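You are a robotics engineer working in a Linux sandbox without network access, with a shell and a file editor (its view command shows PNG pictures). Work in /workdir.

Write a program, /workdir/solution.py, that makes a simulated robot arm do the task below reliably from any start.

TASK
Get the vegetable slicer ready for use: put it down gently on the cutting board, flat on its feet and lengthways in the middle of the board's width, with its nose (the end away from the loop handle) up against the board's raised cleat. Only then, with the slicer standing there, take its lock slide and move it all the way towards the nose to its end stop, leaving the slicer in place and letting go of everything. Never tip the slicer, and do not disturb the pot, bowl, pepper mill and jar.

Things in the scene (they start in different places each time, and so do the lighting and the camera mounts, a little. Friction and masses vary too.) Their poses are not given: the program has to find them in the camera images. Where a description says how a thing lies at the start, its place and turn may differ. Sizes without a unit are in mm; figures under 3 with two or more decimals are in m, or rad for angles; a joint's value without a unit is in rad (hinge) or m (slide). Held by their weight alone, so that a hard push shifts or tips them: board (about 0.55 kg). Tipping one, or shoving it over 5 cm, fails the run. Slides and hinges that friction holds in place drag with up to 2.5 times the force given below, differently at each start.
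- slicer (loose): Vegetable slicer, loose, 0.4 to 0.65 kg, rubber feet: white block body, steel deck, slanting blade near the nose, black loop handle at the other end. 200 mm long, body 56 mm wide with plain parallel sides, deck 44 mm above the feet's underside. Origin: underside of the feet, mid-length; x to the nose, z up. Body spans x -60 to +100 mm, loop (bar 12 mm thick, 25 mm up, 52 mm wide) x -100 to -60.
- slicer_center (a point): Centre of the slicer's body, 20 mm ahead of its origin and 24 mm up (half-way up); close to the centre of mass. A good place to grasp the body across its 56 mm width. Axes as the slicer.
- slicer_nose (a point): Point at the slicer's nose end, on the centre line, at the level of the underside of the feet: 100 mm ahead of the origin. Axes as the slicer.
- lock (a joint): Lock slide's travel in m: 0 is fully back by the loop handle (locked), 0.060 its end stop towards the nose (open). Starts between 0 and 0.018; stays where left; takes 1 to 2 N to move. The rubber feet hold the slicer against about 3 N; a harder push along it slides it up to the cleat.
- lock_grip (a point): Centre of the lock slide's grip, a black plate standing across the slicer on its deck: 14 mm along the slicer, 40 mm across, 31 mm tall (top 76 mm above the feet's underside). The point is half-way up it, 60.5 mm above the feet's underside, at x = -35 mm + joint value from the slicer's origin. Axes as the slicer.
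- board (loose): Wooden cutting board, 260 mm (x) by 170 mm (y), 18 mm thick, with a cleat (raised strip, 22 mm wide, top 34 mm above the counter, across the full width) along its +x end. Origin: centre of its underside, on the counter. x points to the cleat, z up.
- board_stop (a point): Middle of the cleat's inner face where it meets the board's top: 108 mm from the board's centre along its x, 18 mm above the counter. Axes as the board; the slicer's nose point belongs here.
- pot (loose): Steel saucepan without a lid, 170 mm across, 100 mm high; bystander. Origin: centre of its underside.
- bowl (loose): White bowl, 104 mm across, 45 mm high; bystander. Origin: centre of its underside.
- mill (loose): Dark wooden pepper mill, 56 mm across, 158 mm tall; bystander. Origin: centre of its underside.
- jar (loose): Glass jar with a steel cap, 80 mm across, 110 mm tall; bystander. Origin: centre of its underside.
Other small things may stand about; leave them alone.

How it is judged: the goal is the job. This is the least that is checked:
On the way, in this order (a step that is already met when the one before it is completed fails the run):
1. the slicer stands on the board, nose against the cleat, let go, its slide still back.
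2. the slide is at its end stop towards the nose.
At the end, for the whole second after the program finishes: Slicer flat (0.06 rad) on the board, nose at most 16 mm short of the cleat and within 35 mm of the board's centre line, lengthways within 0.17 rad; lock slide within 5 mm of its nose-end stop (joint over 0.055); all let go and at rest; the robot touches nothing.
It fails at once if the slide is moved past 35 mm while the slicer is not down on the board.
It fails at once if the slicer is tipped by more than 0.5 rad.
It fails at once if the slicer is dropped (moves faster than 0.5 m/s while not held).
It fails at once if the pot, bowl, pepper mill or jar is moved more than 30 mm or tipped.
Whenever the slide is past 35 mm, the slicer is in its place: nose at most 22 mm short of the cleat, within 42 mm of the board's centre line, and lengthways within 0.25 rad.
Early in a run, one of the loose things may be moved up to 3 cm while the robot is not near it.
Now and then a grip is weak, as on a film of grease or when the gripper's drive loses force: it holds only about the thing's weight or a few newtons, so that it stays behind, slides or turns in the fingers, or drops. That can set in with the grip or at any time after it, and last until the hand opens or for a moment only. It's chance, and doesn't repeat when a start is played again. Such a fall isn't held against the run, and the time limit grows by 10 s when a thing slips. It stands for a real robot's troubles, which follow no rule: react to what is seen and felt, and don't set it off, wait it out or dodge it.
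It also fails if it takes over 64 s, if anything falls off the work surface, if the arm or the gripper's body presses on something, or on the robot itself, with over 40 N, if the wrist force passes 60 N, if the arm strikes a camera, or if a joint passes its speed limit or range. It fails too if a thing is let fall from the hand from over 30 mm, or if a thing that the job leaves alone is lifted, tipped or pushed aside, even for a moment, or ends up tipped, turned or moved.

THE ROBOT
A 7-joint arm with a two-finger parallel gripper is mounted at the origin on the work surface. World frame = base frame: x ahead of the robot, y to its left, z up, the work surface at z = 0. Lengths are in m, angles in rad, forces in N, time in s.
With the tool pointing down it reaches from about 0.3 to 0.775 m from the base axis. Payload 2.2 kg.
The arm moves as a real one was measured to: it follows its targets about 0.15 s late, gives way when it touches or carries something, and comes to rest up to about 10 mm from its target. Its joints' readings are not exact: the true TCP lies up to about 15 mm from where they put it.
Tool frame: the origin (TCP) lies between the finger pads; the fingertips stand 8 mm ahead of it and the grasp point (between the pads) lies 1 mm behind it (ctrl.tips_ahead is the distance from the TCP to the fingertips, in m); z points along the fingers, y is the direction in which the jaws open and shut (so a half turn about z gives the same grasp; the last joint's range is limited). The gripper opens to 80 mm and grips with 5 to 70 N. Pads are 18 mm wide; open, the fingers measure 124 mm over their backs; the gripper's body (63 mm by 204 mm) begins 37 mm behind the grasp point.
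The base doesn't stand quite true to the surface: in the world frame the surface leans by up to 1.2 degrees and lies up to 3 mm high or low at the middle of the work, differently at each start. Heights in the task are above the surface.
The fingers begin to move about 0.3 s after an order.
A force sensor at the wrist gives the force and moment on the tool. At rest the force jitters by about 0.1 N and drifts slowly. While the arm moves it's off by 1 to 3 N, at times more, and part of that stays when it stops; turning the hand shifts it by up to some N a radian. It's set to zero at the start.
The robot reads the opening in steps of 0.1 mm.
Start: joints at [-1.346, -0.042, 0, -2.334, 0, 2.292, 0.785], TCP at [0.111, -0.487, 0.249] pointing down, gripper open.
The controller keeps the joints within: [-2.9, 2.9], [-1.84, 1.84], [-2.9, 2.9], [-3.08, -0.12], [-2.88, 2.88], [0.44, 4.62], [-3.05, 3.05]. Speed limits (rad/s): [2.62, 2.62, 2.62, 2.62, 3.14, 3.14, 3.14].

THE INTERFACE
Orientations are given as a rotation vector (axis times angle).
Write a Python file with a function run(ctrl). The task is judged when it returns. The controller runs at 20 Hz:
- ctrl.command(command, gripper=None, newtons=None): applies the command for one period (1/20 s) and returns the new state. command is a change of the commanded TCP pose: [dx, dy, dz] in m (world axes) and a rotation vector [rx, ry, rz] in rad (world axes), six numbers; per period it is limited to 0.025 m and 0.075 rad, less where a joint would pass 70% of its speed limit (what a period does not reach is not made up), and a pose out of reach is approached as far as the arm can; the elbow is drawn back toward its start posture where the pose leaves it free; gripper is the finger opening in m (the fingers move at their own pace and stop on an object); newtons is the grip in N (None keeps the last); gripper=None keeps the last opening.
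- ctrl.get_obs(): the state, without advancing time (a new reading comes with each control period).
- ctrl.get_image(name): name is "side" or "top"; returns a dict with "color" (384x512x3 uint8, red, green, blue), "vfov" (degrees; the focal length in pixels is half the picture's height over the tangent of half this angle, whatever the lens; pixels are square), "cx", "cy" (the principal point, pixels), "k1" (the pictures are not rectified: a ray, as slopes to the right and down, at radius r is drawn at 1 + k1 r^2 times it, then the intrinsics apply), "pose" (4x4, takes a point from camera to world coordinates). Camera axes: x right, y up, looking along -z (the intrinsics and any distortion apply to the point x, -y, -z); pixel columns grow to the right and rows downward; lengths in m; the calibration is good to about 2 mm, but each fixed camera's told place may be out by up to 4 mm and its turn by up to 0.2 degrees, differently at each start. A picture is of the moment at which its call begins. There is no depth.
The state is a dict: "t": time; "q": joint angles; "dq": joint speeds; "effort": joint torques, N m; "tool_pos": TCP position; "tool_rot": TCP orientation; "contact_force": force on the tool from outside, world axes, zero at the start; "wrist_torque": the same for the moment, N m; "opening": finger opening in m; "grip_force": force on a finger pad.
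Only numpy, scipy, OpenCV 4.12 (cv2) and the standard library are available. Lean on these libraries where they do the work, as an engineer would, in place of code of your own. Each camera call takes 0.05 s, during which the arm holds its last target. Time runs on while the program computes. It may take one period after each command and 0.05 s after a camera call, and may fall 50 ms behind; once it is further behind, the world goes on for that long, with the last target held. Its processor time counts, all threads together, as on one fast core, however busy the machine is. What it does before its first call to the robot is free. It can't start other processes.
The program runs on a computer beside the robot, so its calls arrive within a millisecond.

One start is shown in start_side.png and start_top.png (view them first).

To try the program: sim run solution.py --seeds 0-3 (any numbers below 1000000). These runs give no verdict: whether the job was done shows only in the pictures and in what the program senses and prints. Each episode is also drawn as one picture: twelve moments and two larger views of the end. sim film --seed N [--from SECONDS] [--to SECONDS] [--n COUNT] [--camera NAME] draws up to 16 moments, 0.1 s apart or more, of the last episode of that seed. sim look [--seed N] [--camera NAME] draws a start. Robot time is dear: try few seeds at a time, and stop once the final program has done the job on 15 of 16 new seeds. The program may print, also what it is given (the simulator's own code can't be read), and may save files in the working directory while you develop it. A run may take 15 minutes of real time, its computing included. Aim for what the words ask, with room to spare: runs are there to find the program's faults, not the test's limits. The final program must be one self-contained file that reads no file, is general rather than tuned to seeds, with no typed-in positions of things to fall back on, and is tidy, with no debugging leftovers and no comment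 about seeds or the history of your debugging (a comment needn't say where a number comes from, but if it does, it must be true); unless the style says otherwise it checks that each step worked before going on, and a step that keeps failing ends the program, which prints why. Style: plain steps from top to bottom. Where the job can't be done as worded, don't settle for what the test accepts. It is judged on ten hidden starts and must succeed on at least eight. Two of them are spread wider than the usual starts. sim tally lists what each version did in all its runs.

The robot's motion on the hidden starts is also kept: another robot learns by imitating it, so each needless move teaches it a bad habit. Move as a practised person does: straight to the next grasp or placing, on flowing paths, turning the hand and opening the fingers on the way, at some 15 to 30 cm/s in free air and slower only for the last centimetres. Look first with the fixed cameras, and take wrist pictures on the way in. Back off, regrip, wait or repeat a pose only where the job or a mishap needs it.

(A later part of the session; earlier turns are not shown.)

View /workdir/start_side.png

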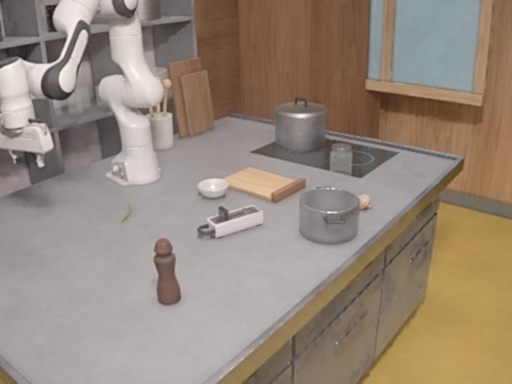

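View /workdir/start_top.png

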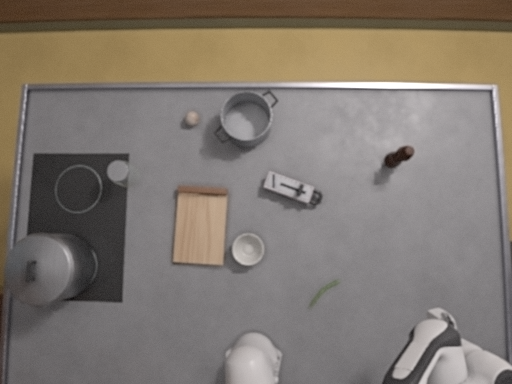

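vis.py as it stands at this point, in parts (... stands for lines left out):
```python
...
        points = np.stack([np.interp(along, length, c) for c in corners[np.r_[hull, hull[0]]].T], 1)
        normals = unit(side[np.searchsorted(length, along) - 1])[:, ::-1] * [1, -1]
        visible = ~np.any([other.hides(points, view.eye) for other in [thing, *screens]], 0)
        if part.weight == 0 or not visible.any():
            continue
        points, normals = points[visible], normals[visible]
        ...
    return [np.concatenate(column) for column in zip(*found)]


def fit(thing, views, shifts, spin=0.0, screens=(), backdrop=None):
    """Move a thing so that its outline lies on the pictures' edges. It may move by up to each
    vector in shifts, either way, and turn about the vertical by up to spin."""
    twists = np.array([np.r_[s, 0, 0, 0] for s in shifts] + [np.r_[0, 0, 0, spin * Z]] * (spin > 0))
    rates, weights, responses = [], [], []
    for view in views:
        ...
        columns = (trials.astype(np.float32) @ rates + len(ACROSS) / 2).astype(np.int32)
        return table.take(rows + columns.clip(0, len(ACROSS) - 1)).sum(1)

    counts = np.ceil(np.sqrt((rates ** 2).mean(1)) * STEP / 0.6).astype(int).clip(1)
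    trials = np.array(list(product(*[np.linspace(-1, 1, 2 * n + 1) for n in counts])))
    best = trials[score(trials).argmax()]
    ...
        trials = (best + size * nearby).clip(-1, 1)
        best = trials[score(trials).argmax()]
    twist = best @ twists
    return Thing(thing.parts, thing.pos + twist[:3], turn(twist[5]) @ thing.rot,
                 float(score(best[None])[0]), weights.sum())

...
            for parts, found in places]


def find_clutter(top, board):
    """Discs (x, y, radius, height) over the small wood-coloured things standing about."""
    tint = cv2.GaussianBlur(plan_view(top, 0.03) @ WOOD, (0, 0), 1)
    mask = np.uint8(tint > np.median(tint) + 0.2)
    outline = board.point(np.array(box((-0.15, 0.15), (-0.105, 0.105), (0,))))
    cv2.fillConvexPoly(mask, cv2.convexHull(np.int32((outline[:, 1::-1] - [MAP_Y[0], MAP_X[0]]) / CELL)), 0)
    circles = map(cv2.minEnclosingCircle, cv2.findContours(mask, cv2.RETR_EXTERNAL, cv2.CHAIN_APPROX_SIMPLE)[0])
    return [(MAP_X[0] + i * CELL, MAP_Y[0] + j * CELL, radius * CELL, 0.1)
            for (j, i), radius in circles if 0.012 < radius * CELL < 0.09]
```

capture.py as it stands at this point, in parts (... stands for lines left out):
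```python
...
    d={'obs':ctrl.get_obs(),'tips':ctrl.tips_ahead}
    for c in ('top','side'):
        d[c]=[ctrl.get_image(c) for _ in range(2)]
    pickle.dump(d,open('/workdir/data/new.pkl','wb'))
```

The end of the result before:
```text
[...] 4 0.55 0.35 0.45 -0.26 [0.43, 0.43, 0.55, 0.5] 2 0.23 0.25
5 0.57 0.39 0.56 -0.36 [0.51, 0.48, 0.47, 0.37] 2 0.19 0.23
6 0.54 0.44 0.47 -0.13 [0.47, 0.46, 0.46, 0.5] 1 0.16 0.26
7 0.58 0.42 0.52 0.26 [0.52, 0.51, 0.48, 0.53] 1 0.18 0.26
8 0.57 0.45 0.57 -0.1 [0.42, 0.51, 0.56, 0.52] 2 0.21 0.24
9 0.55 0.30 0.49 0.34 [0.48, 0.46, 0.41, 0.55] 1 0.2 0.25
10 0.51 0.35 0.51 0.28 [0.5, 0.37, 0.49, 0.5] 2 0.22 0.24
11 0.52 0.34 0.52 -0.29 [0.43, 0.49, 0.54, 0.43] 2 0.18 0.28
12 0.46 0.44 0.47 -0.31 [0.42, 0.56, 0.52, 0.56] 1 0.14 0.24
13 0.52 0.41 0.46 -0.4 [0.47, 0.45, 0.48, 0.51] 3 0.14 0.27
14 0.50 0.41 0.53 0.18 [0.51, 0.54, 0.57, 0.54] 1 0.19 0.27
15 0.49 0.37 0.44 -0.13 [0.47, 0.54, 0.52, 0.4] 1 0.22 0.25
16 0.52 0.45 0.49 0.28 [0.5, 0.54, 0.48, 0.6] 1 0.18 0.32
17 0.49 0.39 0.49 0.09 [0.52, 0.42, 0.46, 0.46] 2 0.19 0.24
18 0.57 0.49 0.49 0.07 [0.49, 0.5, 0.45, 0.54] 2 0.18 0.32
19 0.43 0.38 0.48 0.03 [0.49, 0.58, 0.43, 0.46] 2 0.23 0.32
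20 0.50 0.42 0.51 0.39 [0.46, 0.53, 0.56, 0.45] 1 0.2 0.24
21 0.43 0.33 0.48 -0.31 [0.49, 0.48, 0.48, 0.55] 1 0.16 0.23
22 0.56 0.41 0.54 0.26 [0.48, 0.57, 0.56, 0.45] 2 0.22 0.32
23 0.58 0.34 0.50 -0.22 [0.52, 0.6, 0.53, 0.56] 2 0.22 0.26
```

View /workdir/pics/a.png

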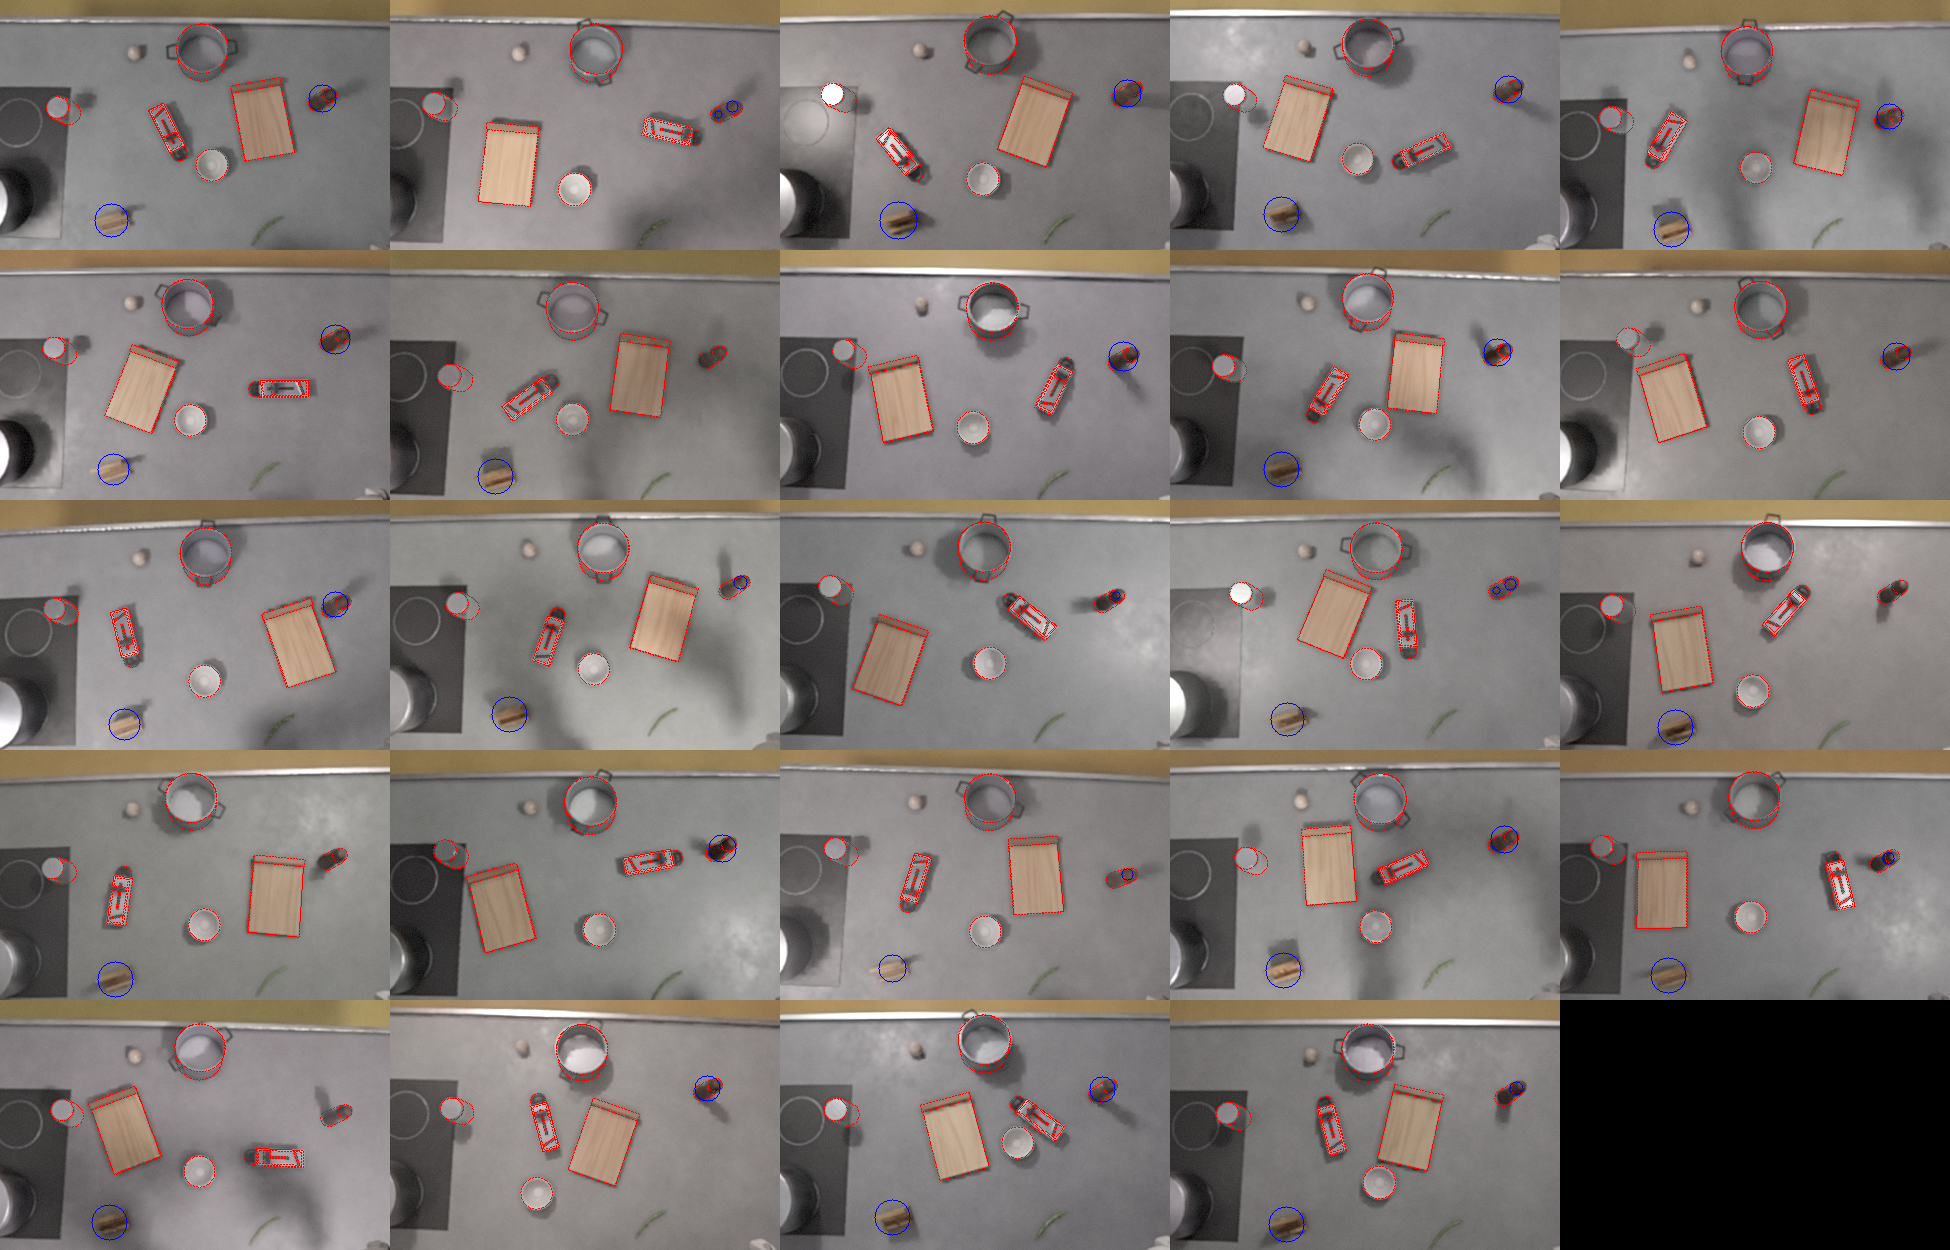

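```bash
cd /workdir; python3 - <<'E'
s=open('vis.py').read()
s=s.replace('''def fit(thing, views, shifts, spin=0.0,''','''def fit(thing, views, shifts, spins=(),''').replace('''It may move by up to each
    vector in shifts, either way, and turn about the vertical by up to spin."""''','''It may move by up to each
    vector in shifts and turn by up to each rotation vector in spins, either way."""''')
s=s.replace("[np.r_[0, 0, 0, spin * Z]] * (spin > 0))","[np.r_[0, 0, 0, s] for s in spins])")
s=s.replace("turn(twist[5]) @ thing.rot,","Rotation.from_rotvec(twist[3:]).as_matrix() @ thing.rot,")
s=s.replace("Y], 0.12)","Y], [0.12 * Z])").replace("Y], 0.04)","Y], [0.04 * Z])").replace("STEP / 0.6","STEP / 0.7")
s=s.replace("        if part.weight == 0 or not visible.any():","        if not visible.any():")
s=s.replace("def find_clutter(top, board):","def find_clutter(top, board, mill):")
s=s.replace("    circles = map","    cv2.circle(mask, np.int32((mill.pos[1::-1] - [MAP_Y[0], MAP_X[0]]) / CELL), int(0.11 / CELL), 0, -1)\n    circles = map")
open('vis.py','w').write(s)
E
cat > mot.py <<'E'


# ---------------------------------------------------------------- arm

PERIOD = 0.05
LAG = 3                     # periods by which the arm trails its targets
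FAST, SLOW = 0.28, 0.03     # m/s in free air and when feeling for a contact
ACCELERATION = 0.7
TURN_LEVER = 0.22           # metres of path that count as much as one radian of turn
OPEN = 0.08


def pointing_down(yaw):
    return Rotation.from_euler("xz", [np.pi, yaw])


def path_length(poses):
    return np.r_[0, np.cumsum(np.linalg.norm(np.diff(poses, axis=0) * [1, 1, 1, TURN_LEVER], axis=1))]


def resample(poses, lengths):
    known = path_length(poses)
    return np.stack([np.interp(lengths, known, column) for column in np.transpose(poses)], 1)


def rounded(poses, radius, count=80):
    """The polyline through poses (x, y, z, yaw) with its corners rounded off."""
    total = path_length(poses)[-1]
    even = np.pad(resample(poses, np.linspace(0, total, count)), ((count, count), (0, 0)),
                  "reflect", reflect_type="odd")
    return gaussian_filter1d(even, count * min(radius / max(total, 1e-6), 0.2), axis=0)[count:-count]


class Arm:
    """Moves the downward-pointing hand through poses (x, y, z, yaw) in the cameras' frame."""

    def __init__(self, ctrl):
        self.ctrl, self.obs = ctrl, ctrl.get_obs()
        self.offset = np.zeros(3)       # where the cameras see the TCP, less where the joints put it
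        self.speed = 0.0
        self.targets = [np.r_[self.obs["tool_pos"], self.hand().yaw]] * LAG
        self.forces = [self.obs["contact_force"]]

    @property
    def pos(self):
        return self.obs["tool_pos"] + self.offset

    @property
    def target(self):
        return self.targets[-1] + np.r_[self.offset, 0]

    @property
    def opening(self):
        return self.obs["opening"]

    def force(self, periods=2):
        return np.mean(self.forces[-periods:], 0)

    def hand(self, obs=None):
        obs = obs or self.obs
        parts = [wrist_cap(obs["q"][6])] + HAND + finger_parts(obs["opening"])
        return Thing(parts, obs["tool_pos"] + self.offset, Rotation.from_rotvec(obs["tool_rot"]).as_matrix())

    def forearm(self):
        """Rough solids around the wrist and forearm, for telling what they hide."""
        q = self.obs["q"]
        out = turn(q[0]) @ X
        elbow = 0.333 * Z + 0.326 * (np.sin(q[1] + 0.255) * out + np.cos(q[1] + 0.255) * Z)
        wrist = self.pos + 0.21 * Z - 0.088 * out
        ball = np.vstack([np.eye(3), -np.eye(3), np.array(box(*[(-0.6, 0.6)] * 3))])
        solids = [np.vstack([elbow + 0.09 * ball, wrist + 0.1 * ball]),
                  np.vstack([wrist + 0.085 * ball, self.pos + [0, 0, 0.25] + 0.06 * ball,
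                             self.pos + [0, 0, 0.15] + 0.055 * ball])]
        return Thing([Part(1000 * solid) for solid in solids], np.zeros(3), np.eye(3))

    def step(self, pose, trim=1.0, **grip):
        """One period towards pose. The arm's sag and friction are trimmed out along the
        world axes that trim weights; it is zero where the hand is meant to give way."""
        new, old, due = pose - np.r_[self.offset, 0], self.targets[-1], self.targets[-LAG]
        miss = (due[:3] - self.obs["tool_pos"]).clip(-0.006, 0.006)
        lean = (pointing_down(due[3]) * Rotation.from_rotvec(self.obs["tool_rot"]).inv()).as_rotvec()
        move = new[:3] - old[:3] + 0.12 * trim * miss
        spin = (new[3] - old[3]) * Z + 0.1 * np.max(trim) * lean.clip(-0.02, 0.02)
        self.obs = self.ctrl.command(np.r_[move, spin], **grip)
        self.targets.append(new)
        self.forces.append(self.obs["contact_force"])

    def hold(self, seconds, until=lambda: False, trim=1.0):
        for _ in range(round(seconds / PERIOD)):
            if until():
                break
            self.step(self.target, trim)
        self.speed = 0.0
        return until()

    def follow(self, path, speed=FAST, end_speed=0.0, until=lambda: False, trim=1.0):
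        """Run along a path, easing in and out. Returns True if stopped early by until."""
        total, done = path_length(path)[-1], 0.0
        while done < total:
            braking = np.sqrt(end_speed ** 2 + ACCELERATION * (total - done))
            self.speed = min(max(speed, self.speed - 2 * ACCELERATION * PERIOD),
                             self.speed + ACCELERATION * PERIOD, braking)
            done += self.speed * PERIOD
            self.step(resample(path, [done])[0], trim)
            if until():
                return True
        return False

    def go(self, *poses, radius=0.012, **options):
        return self.follow(rounded([self.target, *poses], radius), **options)

    def fingers(self, opening, newtons=None):
        self.step(self.target, 0.0, gripper=opening, newtons=newtons)

    def picture(self, name):
        obs, picture = self.ctrl.get_obs(), self.ctrl.get_image(name)
        self.obs = self.ctrl.get_obs()
        self.targets.append(self.targets[-1])
        return picture, obs


# ---------------------------------------------------------------- scene

class Failure(Exception):
    """A step cannot be done; the text says why."""


class Scene:
    """What is known of the things on the counter, kept up to date from the two cameras."""

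    def __init__(self, arm):
        self.arm = arm
        top, side = View(arm.picture("top")[0]), arm.picture("side")[0]
        slicer, board = find_slicer(top, 0.009), find_board(top)
        if min(slicer.match, board.match) < 0.28:
            raise Failure("cannot find the slicer and the board in the top picture")
        slicer.parts = slicer_parts(read_lock(slicer, [top], 0, 0.018)[0])
        slicer, self.side_shift = triangulate(slicer, top, View(side), 0.018, 0.016)
        side = self.backdrop = View(side, self.side_shift)
        self.bystanders = find_bystanders(top, side)
        self.board, _ = triangulate(board, top, side, 0.018, 0.004, screens=self.bystanders)
        self.clutter = find_clutter(top, self.board, self.bystanders[-1])
        self.lock, _ = read_lock(slicer, [top, side], 0, 0.018, self.bystanders)
        self.slicer = fit(replace(slicer, parts=slicer_parts(self.lock)), [top],
                          [0.003 * X, 0.003 * Y], [0.03 * Z])

    def look(self, carried=()):
        """Take both pictures and measure in them where the hand really is."""
        arm = self.arm
        (top, at_top), (side, at_side) = arm.picture("top"), arm.picture("side")
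        top, side = self.views = View(top), View(side, self.side_shift)
        hand = arm.hand(at_top)
        cap = fit(replace(hand, parts=hand.parts[:1]), [top], [0.025 * X, 0.025 * Y])
        if cap.match > 0.45:
            arm.offset = cap.pos - at_top["tool_pos"]
            ray = unit(top.eye - cap.point(-0.28 * Z))
            hand = fit(arm.hand(at_side), [side], [0.02 * ray, 0.005 * side.axes[:, 0]],
                       screens=[*self.bystanders, *carried], backdrop=self.backdrop)
            if hand.match > 0.25:
                arm.offset = hand.pos - at_side["tool_pos"]
        print("look", round(arm.obs["t"], 2), round(cap.match, 2), round(hand.match, 2), arm.offset.round(4))
        self.screens = [arm.hand(), arm.forearm(), *self.bystanders, *carried]

    def track(self, thing, spins=(), screens=()):
        """The thing where it now stands, should it have been moved since it was last seen."""
        screens = [other for other in [*self.screens, *screens] if other is not thing]
        stayed = fit(thing, self.views, [0.001 * X, 0.001 * Y], screens=screens)
        moved = fit(thing, self.views, [0.036 * X, 0.036 * Y], spins, screens)
        print("track", round(stayed.match, 2), round(moved.match, 2), round(moved.seen), (moved.pos - thing.pos).round(4))
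        if moved.seen > 40 and moved.match > max(stayed.match + 0.03, 0.24):
            return fit(moved, self.views, [0.004 * X, 0.004 * Y], [0.25 * s for s in spins], screens)
        return thing

    def obstacles(self):
        """Upright cylinders (x, y, radius, height) to keep clear of; the pot's includes its handles."""
        sizes = [(0.12, 0.1), (0.052, 0.045), (0.04, 0.11), (0.028, 0.158)]
        return np.array([(*thing.pos[:2], *size) for thing, size in zip(self.bystanders, sizes)] + self.clutter)


# ---------------------------------------------------------------- planning

GRASP_HEIGHT = 0.029        # of the TCP above the slicer's feet
HOVER = 0.075               # above the grasp: the fingertips clear the slide's grip
# Discs (along, across, radius, underside) around the TCP that cover the hand and the held slicer.
HAND_DISCS = ([(0, y, 0.034, 0.037) for y in np.linspace(-0.074, 0.074, 5)]
              + [(0, y, 0.012, -0.008) for y in (-0.048, 0.048)])
LOAD_DISCS = [(x, 0, 0.034, -GRASP_HEIGHT) for x in np.linspace(-0.1, 0.05, 5)]


def gaps(path, discs, obstacles):
    """Sideways and upward gaps, indexed by pose, disc and obstacle."""
    along, across, radius, underside = np.transpose(discs)
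    centres = (path[:, 0] + 1j * path[:, 1])[:, None] + np.exp(1j * path[:, 3:]) * (along + 1j * across)
    beside = np.abs(centres[..., None] - obstacles[:, 0] - 1j * obstacles[:, 1]) - radius[:, None] - obstacles[:, 2]
    return beside, (path[:, 2:3] + underside)[..., None] - obstacles[:, 3]


def crowding(path, discs, obstacles):
    """How far a path intrudes on a 35 mm margin around the obstacles."""
    return (0.035 - np.maximum(*gaps(path, discs, obstacles)).min(1)).clip(0).sum(1).mean()


def route(start, goal, heights, obstacles, discs):
    """A short flowing path that rises to one of the heights, crosses, and comes down on the goal."""
    share = np.linspace(0, 1, 13)
    sideways = turn(np.pi / 2) @ unit((goal - start)[:3] * [1, 1, 0] + 1e-9 * X)

    def candidate(height, bulge, window):
        poses = start + share[:, None] * (goal - start)
        poses[:, :3] += 4 * bulge * (share * (1 - share))[:, None] * sideways
        poses[:, 2] = np.interp(share, [0, 0.6, 1], [max(height, start[2]), height, max(height, goal[2])])
        poses[:, 3] = np.interp(share, window, [start[3], goal[3]])
        return np.vstack([start, poses, goal])

    def cost(poses):
        length = path_length(poses)[-1]
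        path = resample(poses, np.linspace(0, length, 30))
        reach = np.hypot(path[:, 0], path[:, 1])
        overhead = (gaps(path, discs[-5:], obstacles)[0].min((1, 2)) < 0).mean()
        return (length + 150 * crowding(path, discs, obstacles) + 0.4 * overhead * (len(discs) > 7)
                + 30 * np.maximum(0.35 - reach, reach - 0.73).clip(0).mean())

    bulges = (0, 0.03, -0.03, 0.06, -0.06, 0.1, -0.1, 0.14, -0.14)
    windows = ((0, 1), (0, 0.55), (0.45, 1), (0.25, 0.75))
    return rounded(min((candidate(*c) for c in product(heights, bulges, windows)), key=cost), 0.02)


def choose_yaws(arm, slicer, board):
    """Hand yaws for grasping and for setting down, with least turning within the last joint's range."""
    def strain(yaw, pos):
        return max(abs(np.pi / 4 + np.arctan2(pos[1], pos[0]) - yaw) - 2.8, 0)

    pairs = [(slicer.yaw + half * np.pi, board.yaw + (half + 2 * whole) * np.pi)
             for half in range(-2, 3) for whole in (-1, 0, 1)]
    return min(pairs, key=lambda p: 100 * (strain(p[0], slicer.pos) + strain(p[1], board.pos))
               + 0.3 * abs(p[0] - arm.target[3]) + abs(p[1] - p[0]))


# ---------------------------------------------------------------- steps

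def run(ctrl):
    arm = Arm(ctrl)
    scene = Scene(arm)
    mark = getattr(ctrl, "mark", lambda *a: 0)
    gy, py = choose_yaws(arm, scene.slicer, scene.board)
    gx = max(0.02, scene.lock + 0.01)
    grasp = np.array([gx, 0, GRASP_HEIGHT])
    print("lock", scene.lock, scene.slicer.pos, scene.slicer.yaw, scene.board.pos, scene.board.yaw, gy, py)
    hover = np.r_[scene.slicer.point(grasp) + HOVER * Z, gy]
    mark("approach")
    arm.follow(route(arm.target, hover, (0.14, 0.17, 0.21), scene.obstacles(), HAND_DISCS), end_speed=0.08)
    scene.look()
    scene.slicer = scene.track(scene.slicer, [0.2 * Z])
    gy += wrap(2 * (scene.slicer.yaw - gy)) / 2
    at = np.r_[scene.slicer.point(grasp), gy]
    mark("descend")
    arm.go(at + [0, 0, 0.05, 0], at, speed=0.12)
    mark("close")
    arm.fingers(0.0, 45)
    arm.hold(0.2)
    arm.hold(1.5, lambda: arm.obs["grip_force"] > 25, trim=0.0)
    scene.board = board = scene.track(scene.board, [0.15 * Z], [scene.slicer])
    py += wrap(2 * (board.yaw - py)) / 2
    place = np.r_[board.point(grasp + [0.008 - 0.012, 0, 0.018]), py]
    flip = round(np.cos(gy - scene.slicer.yaw))
    load = [(flip * x, *r) for x, *r in LOAD_DISCS]
    mark("carry")
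    arm.follow(route(arm.target, place + [0, 0, 0.035, 0], (0.095, 0.115, 0.16, 0.22), scene.obstacles(), HAND_DISCS + load), end_speed=0.05)
    held = Thing(scene.slicer.parts, arm.pos - board.rot @ grasp, board.rot)
    scene.look([held])
    mark("lower")
    place = np.r_[board.point(grasp + [0.008 - 0.012, 0, 0.018]), py]
    arm.go(place + [0, 0, 0.012, 0], speed=0.08, end_speed=SLOW)
    f0 = arm.force(6)
    mark("feel")
    arm.go(place - [0, 0, 0.02, 0], speed=SLOW, end_speed=SLOW, trim=X + Y, until=lambda: arm.force()[2] - f0[2] > 3.5)
    mark("down")
    arm.hold(0.3, trim=0.0)
    axis = board.rot[:, 0]
    f0 = arm.force(3)
    mark("push")
    arm.go(arm.target + np.r_[0.028 * axis, 0], speed=0.02, end_speed=SLOW, trim=0.0, until=lambda: (f0 - arm.force()) @ axis > 10)
    mark("pushed")
    arm.hold(0.3, trim=0.0)
    here = np.r_[arm.pos, py]
    arm.fingers(0.07)
    arm.hold(1.0, lambda: arm.opening > 0.064, trim=0.0)
    mark("shift")
    g = here + np.r_[(scene.lock - 0.035 - gx) * axis + 0.033 * Z, 0]
    arm.go(here + [0, 0, 0.025, 0], g, speed=0.15)
    arm.hold(0.2)
    scene.look()
    arm.fingers(0.0, 20)
    arm.hold(1.5, lambda: arm.obs["grip_force"] > 10, trim=0.0)
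    f0 = arm.force(3)
    mark("slide")
    arm.go(arm.target + np.r_[(0.075 - scene.lock) * axis, 0], speed=0.04, end_speed=SLOW, trim=0.0, until=lambda: (f0 - arm.force()) @ axis > 12)
    mark("slid")
    arm.hold(0.3, trim=0.0)
    arm.fingers(0.07)
    arm.hold(1.0, lambda: arm.opening > 0.055, trim=0.0)
    arm.go(arm.target + [0, 0, 0.09, 0])
    scene.look()
E
cat > wrap.py <<'E'


_run = run
def run(ctrl):
    import pickle, time
    class W:
        tips_ahead = ctrl.tips_ahead
        log = []; pics = []; tag = ''; cmd = np.zeros(3)
        def mark(s, t): s.tag = t
        def get_obs(s): return ctrl.get_obs()
        def command(s, c, **k):
            import sys
            f = sys._getframe(1); names = []
            while f and f.f_code.co_name != 'run': names.append(f.f_code.co_name); f = f.f_back
            o = ctrl.command(c, **k); s.cmd = s.cmd + c[:3]; s.log.append((s.tag or '/'.join(names[:0:-1]), s.cmd, o, k)); return o
        def get_image(s, n):
            o = ctrl.get_obs(); p = ctrl.get_image(n); s.pics.append((n, o, p)); return p
    w = W()
    try: _run(w)
    finally: pickle.dump((w.log, w.pics), open('/workdir/data/new.pkl', 'wb'))
E
cat > try.sh <<'E'
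src=$1; shift
cat $src wrap.py > dbg.py
for s in "$@"; do sim run dbg.py --seeds $s | grep -v '^1 run'; mv data/new.pkl data/r$s.pkl; done
E
cat > lg.py <<'E'
import pickle,sys,numpy as np
from scipy.spatial.transform import Rotation as Ro
np.set_printoptions(precision=1,suppress=True,linewidth=200,floatmode='fixed',formatter={'float':lambda x:'%6.1f'%x})
log,pics=pickle.load(open(f'data/r{sys.argv[1]}.pkl','rb'));t0,t1,st=map(float,sys.argv[2:5])
p0=log[0][2]['tool_pos']
sel=[l for l in log if t0<=l[2]['t']<=t1]
R=Ro.from_rotvec(sel[-1][2]['tool_rot']).as_matrix();a=np.arctan2(R[1,0],R[0,0]);a+=np.pi*(np.cos(a)<0);M=Ro.from_rotvec([0,0,a]).as_matrix()
for tag,c,o,k in sel[::int(st)]:
    print('%5.2f %-8s'%(o['t'],tag[-24:]),'p',o['tool_pos']@M*1e3,'c-p',(c+p0-o['tool_pos'])@M*1e3,'F',o['contact_force']@M,'T',o['wrist_torque']@M*10,'%.1f %.0f'%(o['opening']*1e3,o['grip_force']),Ro.from_rotvec(o['tool_rot']).as_matrix()[:,2]@M[:,:2]*100)
E
cat vis.py mot.py > v1.py; bash try.sh v1.py 0; python3 lg.py 0 3 30 2
```

```text
seed 0: ran (16.57 s, 0.28 s of it while the program computed)
  peaks (forces smoothed over 0.04 s; joint_speed as a share of its limit): {'wrist_N': 28.5, 'joint_speed': 0.28}
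  printed:
    lock 0.017999999999999912 [0.51577104 0.0940322  0.00475231] 0.4799987755982988 [ 0.5713623  -0.22175156 -0.00109519] 0.18309969389957473 0.4799987755982988 0.18309969389957473
    look 3.92 0.76 0.37 [-0.0008 -0.0005  0.0131]
    track 0.09 0.27 353 [0.009  0.0135 0.    ]
    track 0.5 0.49 785 [-0.0009  0.      0.    ]
    look 7.47 0.76 0.27 [ 0.0006  0.0019 -0.0053]
    look 12.07 0.78 0.42 [-0.0001  0.002  -0.0048]
    look 15.28 0.79 0.45 [ 0.0017  0.0017 -0.0045]
seed 0 drawn, picture: /workdir/pics/film_30_0.png
 3.02 approach p [ 438.2 -104.4  138.8] c-p [  28.6   22.5   -4.0] F [  -1.7   -1.9    2.3] T [   0.1    0.7    0.1] 80.5 0 [   3.5    0.4]
 3.12 approach p [ 455.2  -87.0  139.3] c-p [  28.8   22.1   -4.3] F [  -0.9    0.1   -0.5] T [  -0.1    0.9    0.2] 80.5 0 [   3.4    0.5]
 3.23 approach p [ 471.9  -69.9  140.1] c-p [  29.5   21.9   -5.0] F [  -1.6   -2.2    0.3] T [  -0.2    0.8    0.1] 80.5 0 [   3.1    0.6]
 3.33 approach p [ 488.7  -52.6  141.0] c-p [  30.3   21.4   -5.9] F [   0.1   -2.6   -0.6] T [  -0.2    0.9    0.1] 80.5 0 [   2.7    0.7]
 3.42 approach p [ 505.7  -35.0  141.5] c-p [  29.5   18.9   -6.8] F [  -2.1   -0.4    1.1] T [  -0.2    0.7    0.2] 80.5 0 [   2.4    0.8]
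 3.52 approach p [ 522.2  -17.9  141.5] c-p [  26.9   14.4   -8.8] F [   0.0   -0.4   -1.0] T [   0.2    0.5    0.3] 80.5 0 [   1.9    0.9]
 3.62 approach p [ 537.0   -3.6  140.3] c-p [  22.1    8.6  -15.6] F [  -1.7   -0.3   -1.4] T [   0.4    0.3    0.2] 80.5 0 [   1.4    0.9]
 3.73 approach p [ 548.7    6.5  135.7] c-p [  13.9    1.0  -24.3] F [  -1.6    0.3    1.3] T [   0.8   -0.3    0.2] 80.5 0 [   0.7    0.8]
 3.83 approach p [ 554.8   10.9  124.3] c-p [   8.0   -3.7  -23.5] F [   0.8   -0.4    1.1] T [   0.8   -0.5    0.3] 80.5 0 [  -0.4    0.6]
 4.03 descend  p [ 555.6    7.8   99.1] c-p [  10.1    1.1   -8.6] F [  -1.6   -0.1   -0.8] T [  -0.2    0.1    0.1] 80.5 0 [  -3.7    0.2]
 4.12 descend  p [ 557.4    7.4   95.1] c-p [  11.1    3.8  -14.3] F [  -1.2   -1.8    0.1] T [  -0.5   -0.2    0.2] 80.5 0 [  -4.0    0.0]
 4.22 descend  p [ 559.2    9.5   89.9] c-p [  12.1    4.2  -20.1] F [  -1.1   -1.7    0.9] T [  -0.2   -0.3   -0.0] 80.5 0 [  -3.8   -0.1]
 4.33 descend  p [ 560.8   12.7   80.9] c-p [  12.4    2.5  -23.8] F [  -1.8   -0.4    0.7] T [   0.2    0.0    0.1] 80.5 0 [  -3.6   -0.0]
 4.42 descend  p [ 562.3   15.1   68.5] c-p [  11.8    0.5  -24.8] F [  -2.2   -0.3    0.0] T [   0.3   -0.0   -0.0] 80.5 0 [  -3.4    0.1]
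 4.53 descend  p [ 563.5   15.8   54.3] c-p [  11.0   -0.4  -23.6] F [  -0.4    0.5   -0.5] T [   0.1   -0.0    0.2] 80.5 0 [  -3.2    0.3]
 4.62 descend  p [ 564.3   15.4   39.9] c-p [  10.4   -0.2  -20.3] F [  -0.5   -1.5   -0.2] T [  -0.1    0.2    0.2] 80.5 0 [  -2.9    0.5]
 4.72 descend  p [ 565.0   14.7   26.9] c-p [   9.8    0.5  -13.9] F [  -1.0   -0.9   -0.4] T [  -0.1    0.2    0.0] 80.5 0 [  -2.5    0.5]
 4.83 close    p [ 566.0   14.5   18.8] c-p [   8.7    0.6   -7.3] F [ -14.6   -0.5   12.5] T [  -4.6   30.0   -6.5] 80.4 7 [  -2.0    0.3]
 4.92 close    p [ 567.8   15.2   18.7] c-p [   6.4   -0.0   -6.6] F [  -0.8   -0.4    0.6] T [   0.3    0.0    0.1] 80.4 0 [  -1.4   -0.2]
 5.03 close    p [ 567.9   15.3   18.2] c-p [   5.5   -0.2   -5.6] F [  -6.4    0.3   10.6] T [  -2.7   10.2   -1.7] 80.4 5 [  -1.3   -0.7]
 5.12 close    p [ 568.2   14.6   18.1] c-p [   5.2    0.5   -5.4] F [  -6.3    0.9   10.4] T [   6.5    9.9   -0.3] 78.4 6 [  -1.1   -1.1]
 5.22 close    p [ 568.6   16.7   18.2] c-p [   4.8   -1.7   -5.6] F [  -5.4    1.7    7.9] T [   9.3   11.2    1.4] 69.7 4 [  -0.9   -1.1]
 5.33 close    p [ 568.9   18.5   18.2] c-p [   4.5   -3.5   -5.5] F [  -4.1    2.9    8.0] T [  12.4    8.3    0.5] 59.9 6 [  -0.7   -1.1]
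 5.42 carry    p [ 569.2   18.8   18.2] c-p [   3.6   -4.2   -3.5] F [  -6.9    2.1   12.0] T [  11.3   14.5    3.9] 55.7 47 [  -0.6   -1.1]
 5.53 carry    p [ 569.2   18.8   18.3] c-p [   2.5   -5.1    5.8] F [  -5.9    2.4    7.7] T [  11.2   12.0    3.5] 55.7 47 [  -0.6   -1.1]
 5.62 carry    p [ 569.4   18.5   18.5] c-p [   1.2   -5.9   22.5] F [  -1.3    2.4   -4.3] T [   5.3   -0.3   -0.5] 55.7 45 [  -0.7   -0.9]
 5.72 carry    p [ 570.9   15.1   21.1] c-p [  -1.7   -3.6   44.1] F [  -1.4   -1.6   -8.4] T [   0.5    0.3    0.0] 55.7 45 [  -0.3   -0.8]
 5.83 carry    p [ 576.5   11.4   33.9] c-p [ -12.0   -8.3   58.2] F [  -0.6   -2.3   -9.2] T [  -0.1   -1.0    0.2] 55.7 45 [   1.6   -0.7]
 5.92 carry    p [ 580.7    7.8   59.2] c-p [ -26.6  -29.1   40.8] F [   1.9    1.6   -4.7] T [   3.7   -2.7    0.2] 55.7 45 [   3.1   -0.8]
 6.03 carry    p [ 575.6   -6.6   85.1] c-p [ -31.3  -42.1   16.6] F [   1.2    3.7   -1.8] T [   5.4   -2.9    0.2] 55.7 45 [   3.1   -1.2]
 6.12 carry    p [ 561.0  -35.7   97.2] c-p [ -25.2  -40.7    6.0] F [  -1.1    1.6   -3.4] T [   2.2   -0.7    0.1] 55.7 45 [   2.0   -1.8]
 6.22 carry    p [ 544.1  -70.0   96.7] c-p [ -15.4  -34.5    7.5] F [  -4.0   -3.0   -5.2] T [  -0.5    0.8    0.1] 55.7 45 [   0.4   -1.9]
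 6.33 carry    p [ 531.6 -101.0   93.1] c-p [  -7.8  -30.8   12.5] F [  -4.1   -2.3   -5.2] T [  -0.6    0.6    0.1] 55.7 45 [  -1.0   -1.5]
 6.42 carry    p [ 524.7 -127.8   92.3] c-p [  -2.9  -30.7   14.7] F [  -2.9   -0.9   -8.4] T [  -0.2   -0.6    0.2] 55.7 45 [  -1.2   -1.0]
 6.53 carry    p [ 520.3 -152.5   93.9] c-p [   1.8  -33.1   14.5] F [  -3.0   -1.7   -7.5] T [   0.4   -0.4    0.0] 55.7 45 [  -0.8   -0.7]
 6.62 carry    p [ 518.4 -177.8   98.0] c-p [   5.9  -35.6   11.9] F [  -2.0   -0.1   -7.0] T [   0.6   -0.2    0.2] 55.7 45 [   0.4   -0.8]
 6.72 carry    p [ 517.7 -204.2  104.0] c-p [  10.3  -37.2    6.4] F [  -0.7   -0.8   -5.4] T [   0.6    0.2    0.1] 55.7 45 [   1.5   -1.1]
 6.83 carry    p [ 518.4 -231.1  109.2] c-p [  14.8  -37.7    0.4] F [  -0.5   -1.3   -5.7] T [   0.3    0.5    0.1] 55.7 45 [   2.0   -1.3]
 6.92 carry    p [ 521.1 -257.9  111.3] c-p [  17.8  -34.8   -3.3] F [  -3.1    0.0   -4.2] T [  -0.0    0.4    0.1] 55.7 45 [   1.9   -1.4]
 7.03 carry    p [ 525.8 -282.9  109.8] c-p [  19.0  -29.7   -5.4] F [  -1.4   -1.8   -5.7] T [  -0.9    0.3    0.1] 55.7 45 [   1.7   -1.3]
 7.12 carry    p [ 531.7 -304.2  105.7] c-p [  17.7  -21.5  -11.5] F [  -1.7   -0.7   -4.6] T [  -1.2   -0.3    0.1] 55.7 45 [   1.3   -1.0]
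 7.22 carry    p [ 537.7 -320.1   98.2] c-p [  14.3   -9.5  -17.6] F [  -0.5   -1.7   -5.3] T [  -2.3   -1.0    0.1] 55.7 45 [   0.8   -0.6]
 7.33 carry    p [ 542.0 -328.1   85.0] c-p [  11.7   -1.7  -14.8] F [   0.3   -1.7   -5.9] T [  -2.4   -1.1    0.1] 55.7 45 [   0.2   -0.1]
 7.53 lower    p [ 545.9 -327.9   58.3] c-p [   7.2   -2.0    7.0] F [  -0.9    0.5   -8.9] T [   0.1   -1.1    0.0] 55.7 45 [  -1.8    1.3]
 7.62 feel     p [ 547.8 -328.4   55.9] c-p [   4.5   -1.1    6.9] F [  -0.9   -0.4   -7.8] T [  -1.0   -1.7   -0.0] 55.7 45 [  -1.8    1.3]
 7.72 feel     p [ 548.4 -328.7   56.5] c-p [   3.0    0.3    3.4] F [  -1.0   -0.3   -6.2] T [  -0.7   -1.5    0.0] 55.7 45 [  -1.6    1.2]
 7.83 feel     p [ 548.2 -328.6   55.9] c-p [   2.2    1.1    0.9] F [  -0.6   -0.2   -6.5] T [  -0.8   -1.5    0.1] 55.7 45 [  -1.7    1.3]
 7.92 feel     p [ 546.8 -327.8   53.9] c-p [   2.6    1.1   -0.1] F [  -0.9    0.6   -5.6] T [  -0.7   -1.4    0.1] 55.7 45 [  -2.1    1.5]
 8.03 feel     p [ 545.1 -326.6   50.8] c-p [   3.7    0.6    0.1] F [  -1.2   -0.3   -7.1] T [  -0.7   -1.2    0.0] 55.7 45 [  -2.3    1.6]
 8.12 feel     p [ 544.2 -325.6   47.2] c-p [   4.5    0.0    0.6] F [  -1.6   -0.1   -6.4] T [  -0.5   -1.2    0.2] 55.7 45 [  -2.0    1.5]
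 8.22 feel     p [ 543.8 -324.8   44.0] c-p [   4.9   -0.6    0.9] F [  -1.4    0.0   -6.2] T [  -0.4   -1.0    0.2] 55.7 45 [  -1.7    1.3]
 8.32 feel     p [ 543.7 -324.4   41.1] c-p [   5.1   -1.0    0.7] F [  -1.3   -1.1   -6.2] T [  -0.4   -1.0    0.0] 55.7 45 [  -1.3    1.1]
 8.43 feel     p [ 543.7 -324.2   38.3] c-p [   5.1   -1.3    0.5] F [  -1.3   -0.5   -6.2] T [  -0.4   -0.9    0.1] 55.7 45 [  -0.9    0.9]
 8.53 feel     p [ 543.7 -324.2   35.5] c-p [   5.2   -1.4    0.3] F [  -0.9    0.6   -5.9] T [   0.0   -0.6    0.0] 55.7 45 [  -0.6    0.7]
 8.62 down     p [ 544.0 -324.2   34.4] c-p [   5.0   -1.5   -0.1] F [  -2.8    0.5    0.8] T [   0.5    6.8   -0.8] 55.6 47 [  -0.4    0.6]
 8.72 down     p [ 544.0 -324.2   34.4] c-p [   5.0   -1.5   -0.1] F [  -3.3    1.3    1.0] T [   1.5    7.7   -0.9] 55.6 47 [  -0.4    0.6]
 8.82 down     p [ 544.0 -324.2   34.4] c-p [   5.0   -1.5   -0.1] F [  -3.5    1.2    1.0] T [   1.5    7.8   -0.9] 55.6 47 [  -0.4    0.6]
 8.93 push     p [ 544.0 -324.2   34.4] c-p [   6.0   -1.5   -0.0] F [  -3.5    1.2    1.1] T [   1.3    7.8   -0.9] 55.6 47 [  -0.4    0.6]
 9.03 push     p [ 544.0 -324.2   34.4] c-p [   7.9   -1.5   -0.1] F [  -3.6    1.0    1.1] T [   0.9    8.2   -0.9] 55.6 47 [  -0.4    0.6]
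 9.12 push     p [ 544.0 -324.2   34.4] c-p [   9.9   -1.6   -0.1] F [  -4.1    0.6    1.2] T [  -0.3    9.2   -0.9] 55.6 47 [  -0.4    0.6]
 9.22 push     p [ 544.1 -324.1   34.4] c-p [  11.8   -1.6   -0.1] F [  -4.7   -0.1    0.0] T [  -0.9   10.1   -0.7] 55.6 47 [  -0.4    0.6]
 9.32 push     p [ 544.5 -324.1   34.5] c-p [  13.4   -1.7   -0.2] F [  -3.8   -0.8   -2.4] T [  -2.1    8.5    0.2] 55.7 45 [  -0.3    0.6]
 9.43 push     p [ 545.8 -323.9   34.6] c-p [  14.1   -1.8   -0.3] F [  -3.9   -0.5   -1.7] T [  -1.7    8.9   -0.2] 55.7 45 [  -0.2    0.5]
 9.53 push     p [ 547.9 -323.8   34.7] c-p [  14.0   -1.9   -0.4] F [  -3.9   -0.4   -2.2] T [  -1.6    9.3   -0.2] 55.7 45 [   0.1    0.5]
 9.62 push     p [ 550.2 -323.8   34.8] c-p [  13.7   -1.9   -0.5] F [  -3.2   -0.6   -1.2] T [  -1.2    9.5   -0.1] 55.7 45 [   0.4    0.5]
 9.72 push     p [ 552.5 -324.0   35.0] c-p [  13.4   -1.8   -0.7] F [  -4.3   -0.4   -1.8] T [  -1.2   10.1   -0.2] 55.7 45 [   0.7    0.4]
 9.82 push     p [ 554.6 -324.2   35.1] c-p [  13.3   -1.6   -0.8] F [  -3.8   -0.4   -1.2] T [  -1.0   10.6   -0.3] 55.7 45 [   1.0    0.3]
 9.93 push     p [ 556.8 -324.4   35.3] c-p [  13.1   -1.3   -1.0] F [  -4.1   -0.1   -1.1] T [  -0.9   10.9   -0.3] 55.7 45 [   1.3    0.3]
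10.03 push     p [ 558.9 -324.7   35.4] c-p [  13.0   -1.1   -1.1] F [  -4.4    0.4   -1.4] T [  -1.0   11.4   -0.3] 55.7 45 [   1.5    0.2]
10.12 push     p [ 561.1 -324.9   35.5] c-p [  12.8   -0.9   -1.2] F [  -4.1    0.1   -0.8] T [  -0.9   11.7   -0.4] 55.7 45 [   1.8    0.1]
10.22 push     p [ 563.4 -325.1   35.7] c-p [  12.5   -0.7   -1.3] F [  -5.0    0.3    0.0] T [  -1.0   12.1   -0.3] 55.7 45 [   2.1   -0.1]
10.32 push     p [ 565.6 -325.2   35.8] c-p [  11.3   -0.5   -1.5] F [  -4.2   -0.4    0.1] T [  -0.9   12.2   -0.2] 55.7 45 [   2.3   -0.2]
10.43 pushed   p [ 567.6 -325.4   35.8] c-p [   9.4   -0.4   -1.5] F [  -4.0   -0.3    0.5] T [  -1.0   12.3   -0.3] 55.7 45 [   2.5   -0.3]
10.53 pushed   p [ 568.3 -325.5   35.8] c-p [   8.6   -0.3   -1.4] F [  -4.4    0.0    0.7] T [  -0.4   12.8   -0.4] 55.7 45 [   2.5   -0.3]
10.62 pushed   p [ 568.3 -325.5   35.8] c-p [   8.6   -0.3   -1.4] F [  -4.5    0.1    0.7] T [  -0.4   13.0   -0.5] 55.7 45 [   2.5   -0.3]
10.72 pushed   p [ 568.3 -325.5   35.8] c-p [   8.6   -0.3   -1.5] F [  -4.6   -0.1    0.5] T [  -0.5   12.7   -0.3] 55.7 45 [   2.5   -0.3]
10.82 pushed   p [ 568.3 -325.5   35.8] c-p [   8.6   -0.3   -1.5] F [  -4.4   -0.1    0.5] T [  -0.4   12.8   -0.4] 55.7 45 [   2.5   -0.3]
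10.93 pushed   p [ 568.3 -325.5   35.8] c-p [   8.6   -0.3   -1.5] F [  -4.5    0.1    0.5] T [  -0.6   12.8   -0.5] 55.7 45 [   2.5   -0.3]
11.03 pushed   p [ 570.4 -325.2   36.4] c-p [   6.5   -0.5   -2.1] F [  -1.0   -0.9    0.4] T [   0.0    0.8    0.2] 61.9 0 [   2.8   -0.3]
11.12 shift    p [ 572.7 -325.0   37.3] c-p [   4.0   -0.8   -1.7] F [  -1.3   -0.5    0.1] T [   0.1    0.7    0.1] 68.7 0 [   3.1   -0.4]
11.22 shift    p [ 573.2 -325.1   37.5] c-p [   1.7   -0.9    5.7] F [  -1.4   -0.4   -0.3] T [   0.1    1.3    0.0] 69.8 0 [   3.2   -0.4]
11.32 shift    p [ 574.5 -325.8   38.7] c-p [  -5.9   -0.3   17.3] F [  -2.1   -0.6   -0.5] T [  -0.0    1.2    0.1] 69.9 0 [   3.5   -0.5]
11.43 shift    p [ 575.7 -327.1   43.3] c-p [ -21.5    1.0   20.8] F [  -0.8   -1.1   -2.4] T [   0.5    0.6    0.2] 70.0 0 [   3.7   -0.7]
11.53 shift    p [ 571.7 -329.6   52.0] c-p [ -31.8    3.7   16.2] F [  -0.2   -0.7   -0.9] T [   0.1   -0.5    0.1] 70.0 0 [   3.3   -0.8]
11.62 shift    p [ 559.2 -331.9   59.4] c-p [ -29.9    6.5   11.9] F [  -1.4   -1.4    1.3] T [  -0.3    0.5    0.2] 70.0 0 [   2.4   -0.7]
11.72 shift    p [ 544.1 -331.9   64.0] c-p [ -21.3    7.5    9.6] F [  -1.6   -1.8    1.6] T [  -0.3    1.4    0.1] 70.0 0 [   1.3   -0.1]
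11.82 shift    p [ 532.6 -329.9   67.1] c-p [ -11.6    6.6    7.3] F [  -3.2   -0.9    0.5] T [  -0.3    1.5    0.0] 70.0 0 [   0.5    0.4]
11.93 shift    p [ 526.8 -326.9   69.6] c-p [  -7.1    4.4    5.1] F [  -0.8   -0.8    0.5] T [   0.5    0.6    0.1] 70.0 0 [   0.0    0.7]
12.12 shift    p [ 522.6 -324.2   70.7] c-p [  -3.3    1.9    3.9] F [  -0.9   -0.5    0.1] T [   0.1    0.6    0.1] 70.0 0 [  -0.4    1.0]
12.22 shift    p [ 522.1 -323.9   70.3] c-p [  -2.8    1.6    4.3] F [  -1.2   -0.2    0.0] T [  -0.1    0.4    0.2] 70.0 0 [  -0.5    1.1]
12.32 shift    p [ 522.0 -323.9   70.2] c-p [  -2.7    1.6    4.3] F [  -1.1   -0.3   -0.0] T [  -0.2    0.3    0.2] 70.0 0 [  -0.5    1.1]
12.43 shift    p [ 522.0 -323.9   70.2] c-p [  -2.7    1.6    4.3] F [  -1.0   -0.2   -0.2] T [  -0.2    0.4    0.0] 67.9 0 [  -0.5    1.1]
12.53 shift    p [ 522.0 -323.9   70.2] c-p [  -2.7    1.6    4.3] F [  -2.3   -4.4    1.6] T [ -12.6    4.0    0.3] 59.2 3 [  -0.5    1.1]
12.62 slide    p [ 521.8 -324.3   70.4] c-p [  -0.8    2.0    4.2] F [  -0.8   -0.9    0.2] T [  -0.2   -0.1   -0.0] 55.7 20 [  -0.5    1.0]
12.72 slide    p [ 521.8 -324.3   70.4] c-p [   3.2    1.9    4.2] F [  -1.3   -1.1   -0.0] T [  -1.2    0.9   -0.0] 55.7 20 [  -0.5    1.0]
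12.82 slide    p [ 522.0 -324.2   70.4] c-p [   7.1    1.9    4.1] F [  -3.3   -1.6   -0.5] T [  -2.4    5.4   -0.1] 55.7 20 [  -0.5    1.0]
12.93 slide    p [ 522.3 -324.0   70.6] c-p [  10.7    1.7    3.9] F [  -2.6   -2.2   -4.4] T [  -3.3    3.5   -0.6] 55.7 20 [  -0.5    1.0]
13.03 slide    p [ 524.5 -322.6   71.3] c-p [  12.6    0.2    3.2] F [  -2.3   -2.1   -4.9] T [  -2.2    3.6   -0.6] 55.7 20 [  -0.2    1.0]
13.12 slide    p [ 528.5 -320.7   72.0] c-p [  12.6   -1.7    2.5] F [  -2.2   -0.5   -4.6] T [  -0.9    3.3   -0.1] 55.7 20 [   0.1    0.9]
13.22 slide    p [ 533.0 -319.4   71.8] c-p [  12.0   -2.9    2.8] F [  -2.2   -0.5   -5.4] T [  -0.3    3.2    0.1] 55.7 20 [   0.5    0.8]
13.32 slide    p [ 537.3 -319.4   71.2] c-p [  11.8   -3.0    3.4] F [  -1.9   -0.8   -5.3] T [   0.3    3.7    0.4] 55.7 20 [   0.8    0.6]
13.43 slide    p [ 540.7 -319.8   71.0] c-p [  12.3   -2.6    3.5] F [  -2.9    0.0   -4.3] T [   0.1    5.6    0.5] 55.7 20 [   0.9    0.6]
13.53 slide    p [ 544.0 -320.4   71.3] c-p [  13.0   -1.9    3.3] F [  -3.4   -0.1   -5.2] T [  -0.4    5.8    0.4] 55.7 20 [   0.9    0.6]
13.62 slide    p [ 547.7 -320.7   71.2] c-p [  13.4   -1.7    3.3] F [  -3.7   -0.4   -5.5] T [  -0.2    5.7   -0.0] 55.7 20 [   0.9    0.6]
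13.72 slide    p [ 551.7 -320.5   71.1] c-p [  13.3   -1.9    3.4] F [  -3.8   -0.2   -5.0] T [  -0.1    5.6   -0.0] 55.7 20 [   0.9    0.6]
13.82 slide    p [ 555.9 -320.3   71.2] c-p [  13.2   -2.1    3.4] F [  -3.7   -0.5   -4.9] T [  -0.2    5.6    0.0] 55.7 20 [   0.9    0.7]
13.93 slide    p [ 559.9 -320.2   71.2] c-p [  13.1   -2.2    3.3] F [  -3.5   -0.8   -4.6] T [  -0.0    5.6    0.0] 55.7 20 [   0.9    0.7]
14.03 slide    p [ 563.9 -320.2   71.2] c-p [  12.4   -2.2    3.3] F [  -3.8   -0.5   -4.8] T [  -0.1    5.7    0.0] 55.7 20 [   0.9    0.7]
14.12 slid     p [ 567.6 -320.2   71.3] c-p [   8.6   -2.2    3.3] F [  -2.8   -0.1   -4.1] T [   0.2    5.2    0.1] 55.7 20 [   0.9    0.7]
14.22 slid     p [ 569.9 -320.4   71.3] c-p [   6.4   -2.0    3.3] F [  -2.7    0.2   -3.8] T [   0.9    5.4    0.2] 55.7 20 [   0.9    0.7]
14.32 slid     p [ 570.3 -320.5   71.3] c-p [   6.0   -1.9    3.3] F [  -3.0    0.2   -3.9] T [   1.4    5.4    0.1] 55.7 20 [   0.8    0.8]
14.43 slid     p [ 570.3 -320.5   71.2] c-p [   6.6   -2.4    4.8] F [  -3.0   -0.1   -4.0] T [   0.9    5.3    0.0] 55.7 20 [   0.8    0.8]
14.53 slid     p [ 570.4 -320.5   71.4] c-p [   7.8   -3.4   12.7] F [  -3.4    0.2   -5.1] T [   1.0    5.9    0.5] 55.7 20 [   0.7    0.9]
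14.62 slid     p [ 571.8 -321.2   73.5] c-p [   7.7   -3.6   26.5] F [  -3.5    0.2   -6.8] T [   1.4    6.7    0.4] 55.7 20 [   0.7    0.9]
14.72 slid     p [ 578.8 -324.8   83.3] c-p [   2.0   -0.9   38.3] F [  -1.4   -1.7   -1.3] T [  -0.3    0.7    0.2] 61.9 0 [   1.7    0.3]
14.82 slid     p [ 585.9 -328.2  103.9] c-p [  -5.2    2.6   35.7] F [  -1.9    0.1   -0.2] T [  -0.4    0.1    0.1] 68.8 0 [   2.4   -0.2]
14.93 slid     p [ 588.4 -329.2  127.9] c-p [  -9.0    4.3   25.9] F [  -0.8   -2.0   -0.3] T [  -0.4    0.2    0.1] 69.8 0 [   2.3   -0.2]
15.03 slid     p [ 587.1 -328.3  147.8] c-p [  -9.1    4.2   15.5] F [  -1.8   -1.0    0.2] T [  -0.0    0.8    0.1] 69.9 0 [   1.8    0.1]
15.12 slid     p [ 585.2 -327.2  160.7] c-p [  -8.5    3.6    6.5] F [  -1.6    0.1    1.2] T [   0.0    0.8    0.1] 70.0 0 [   1.1    0.3]
```

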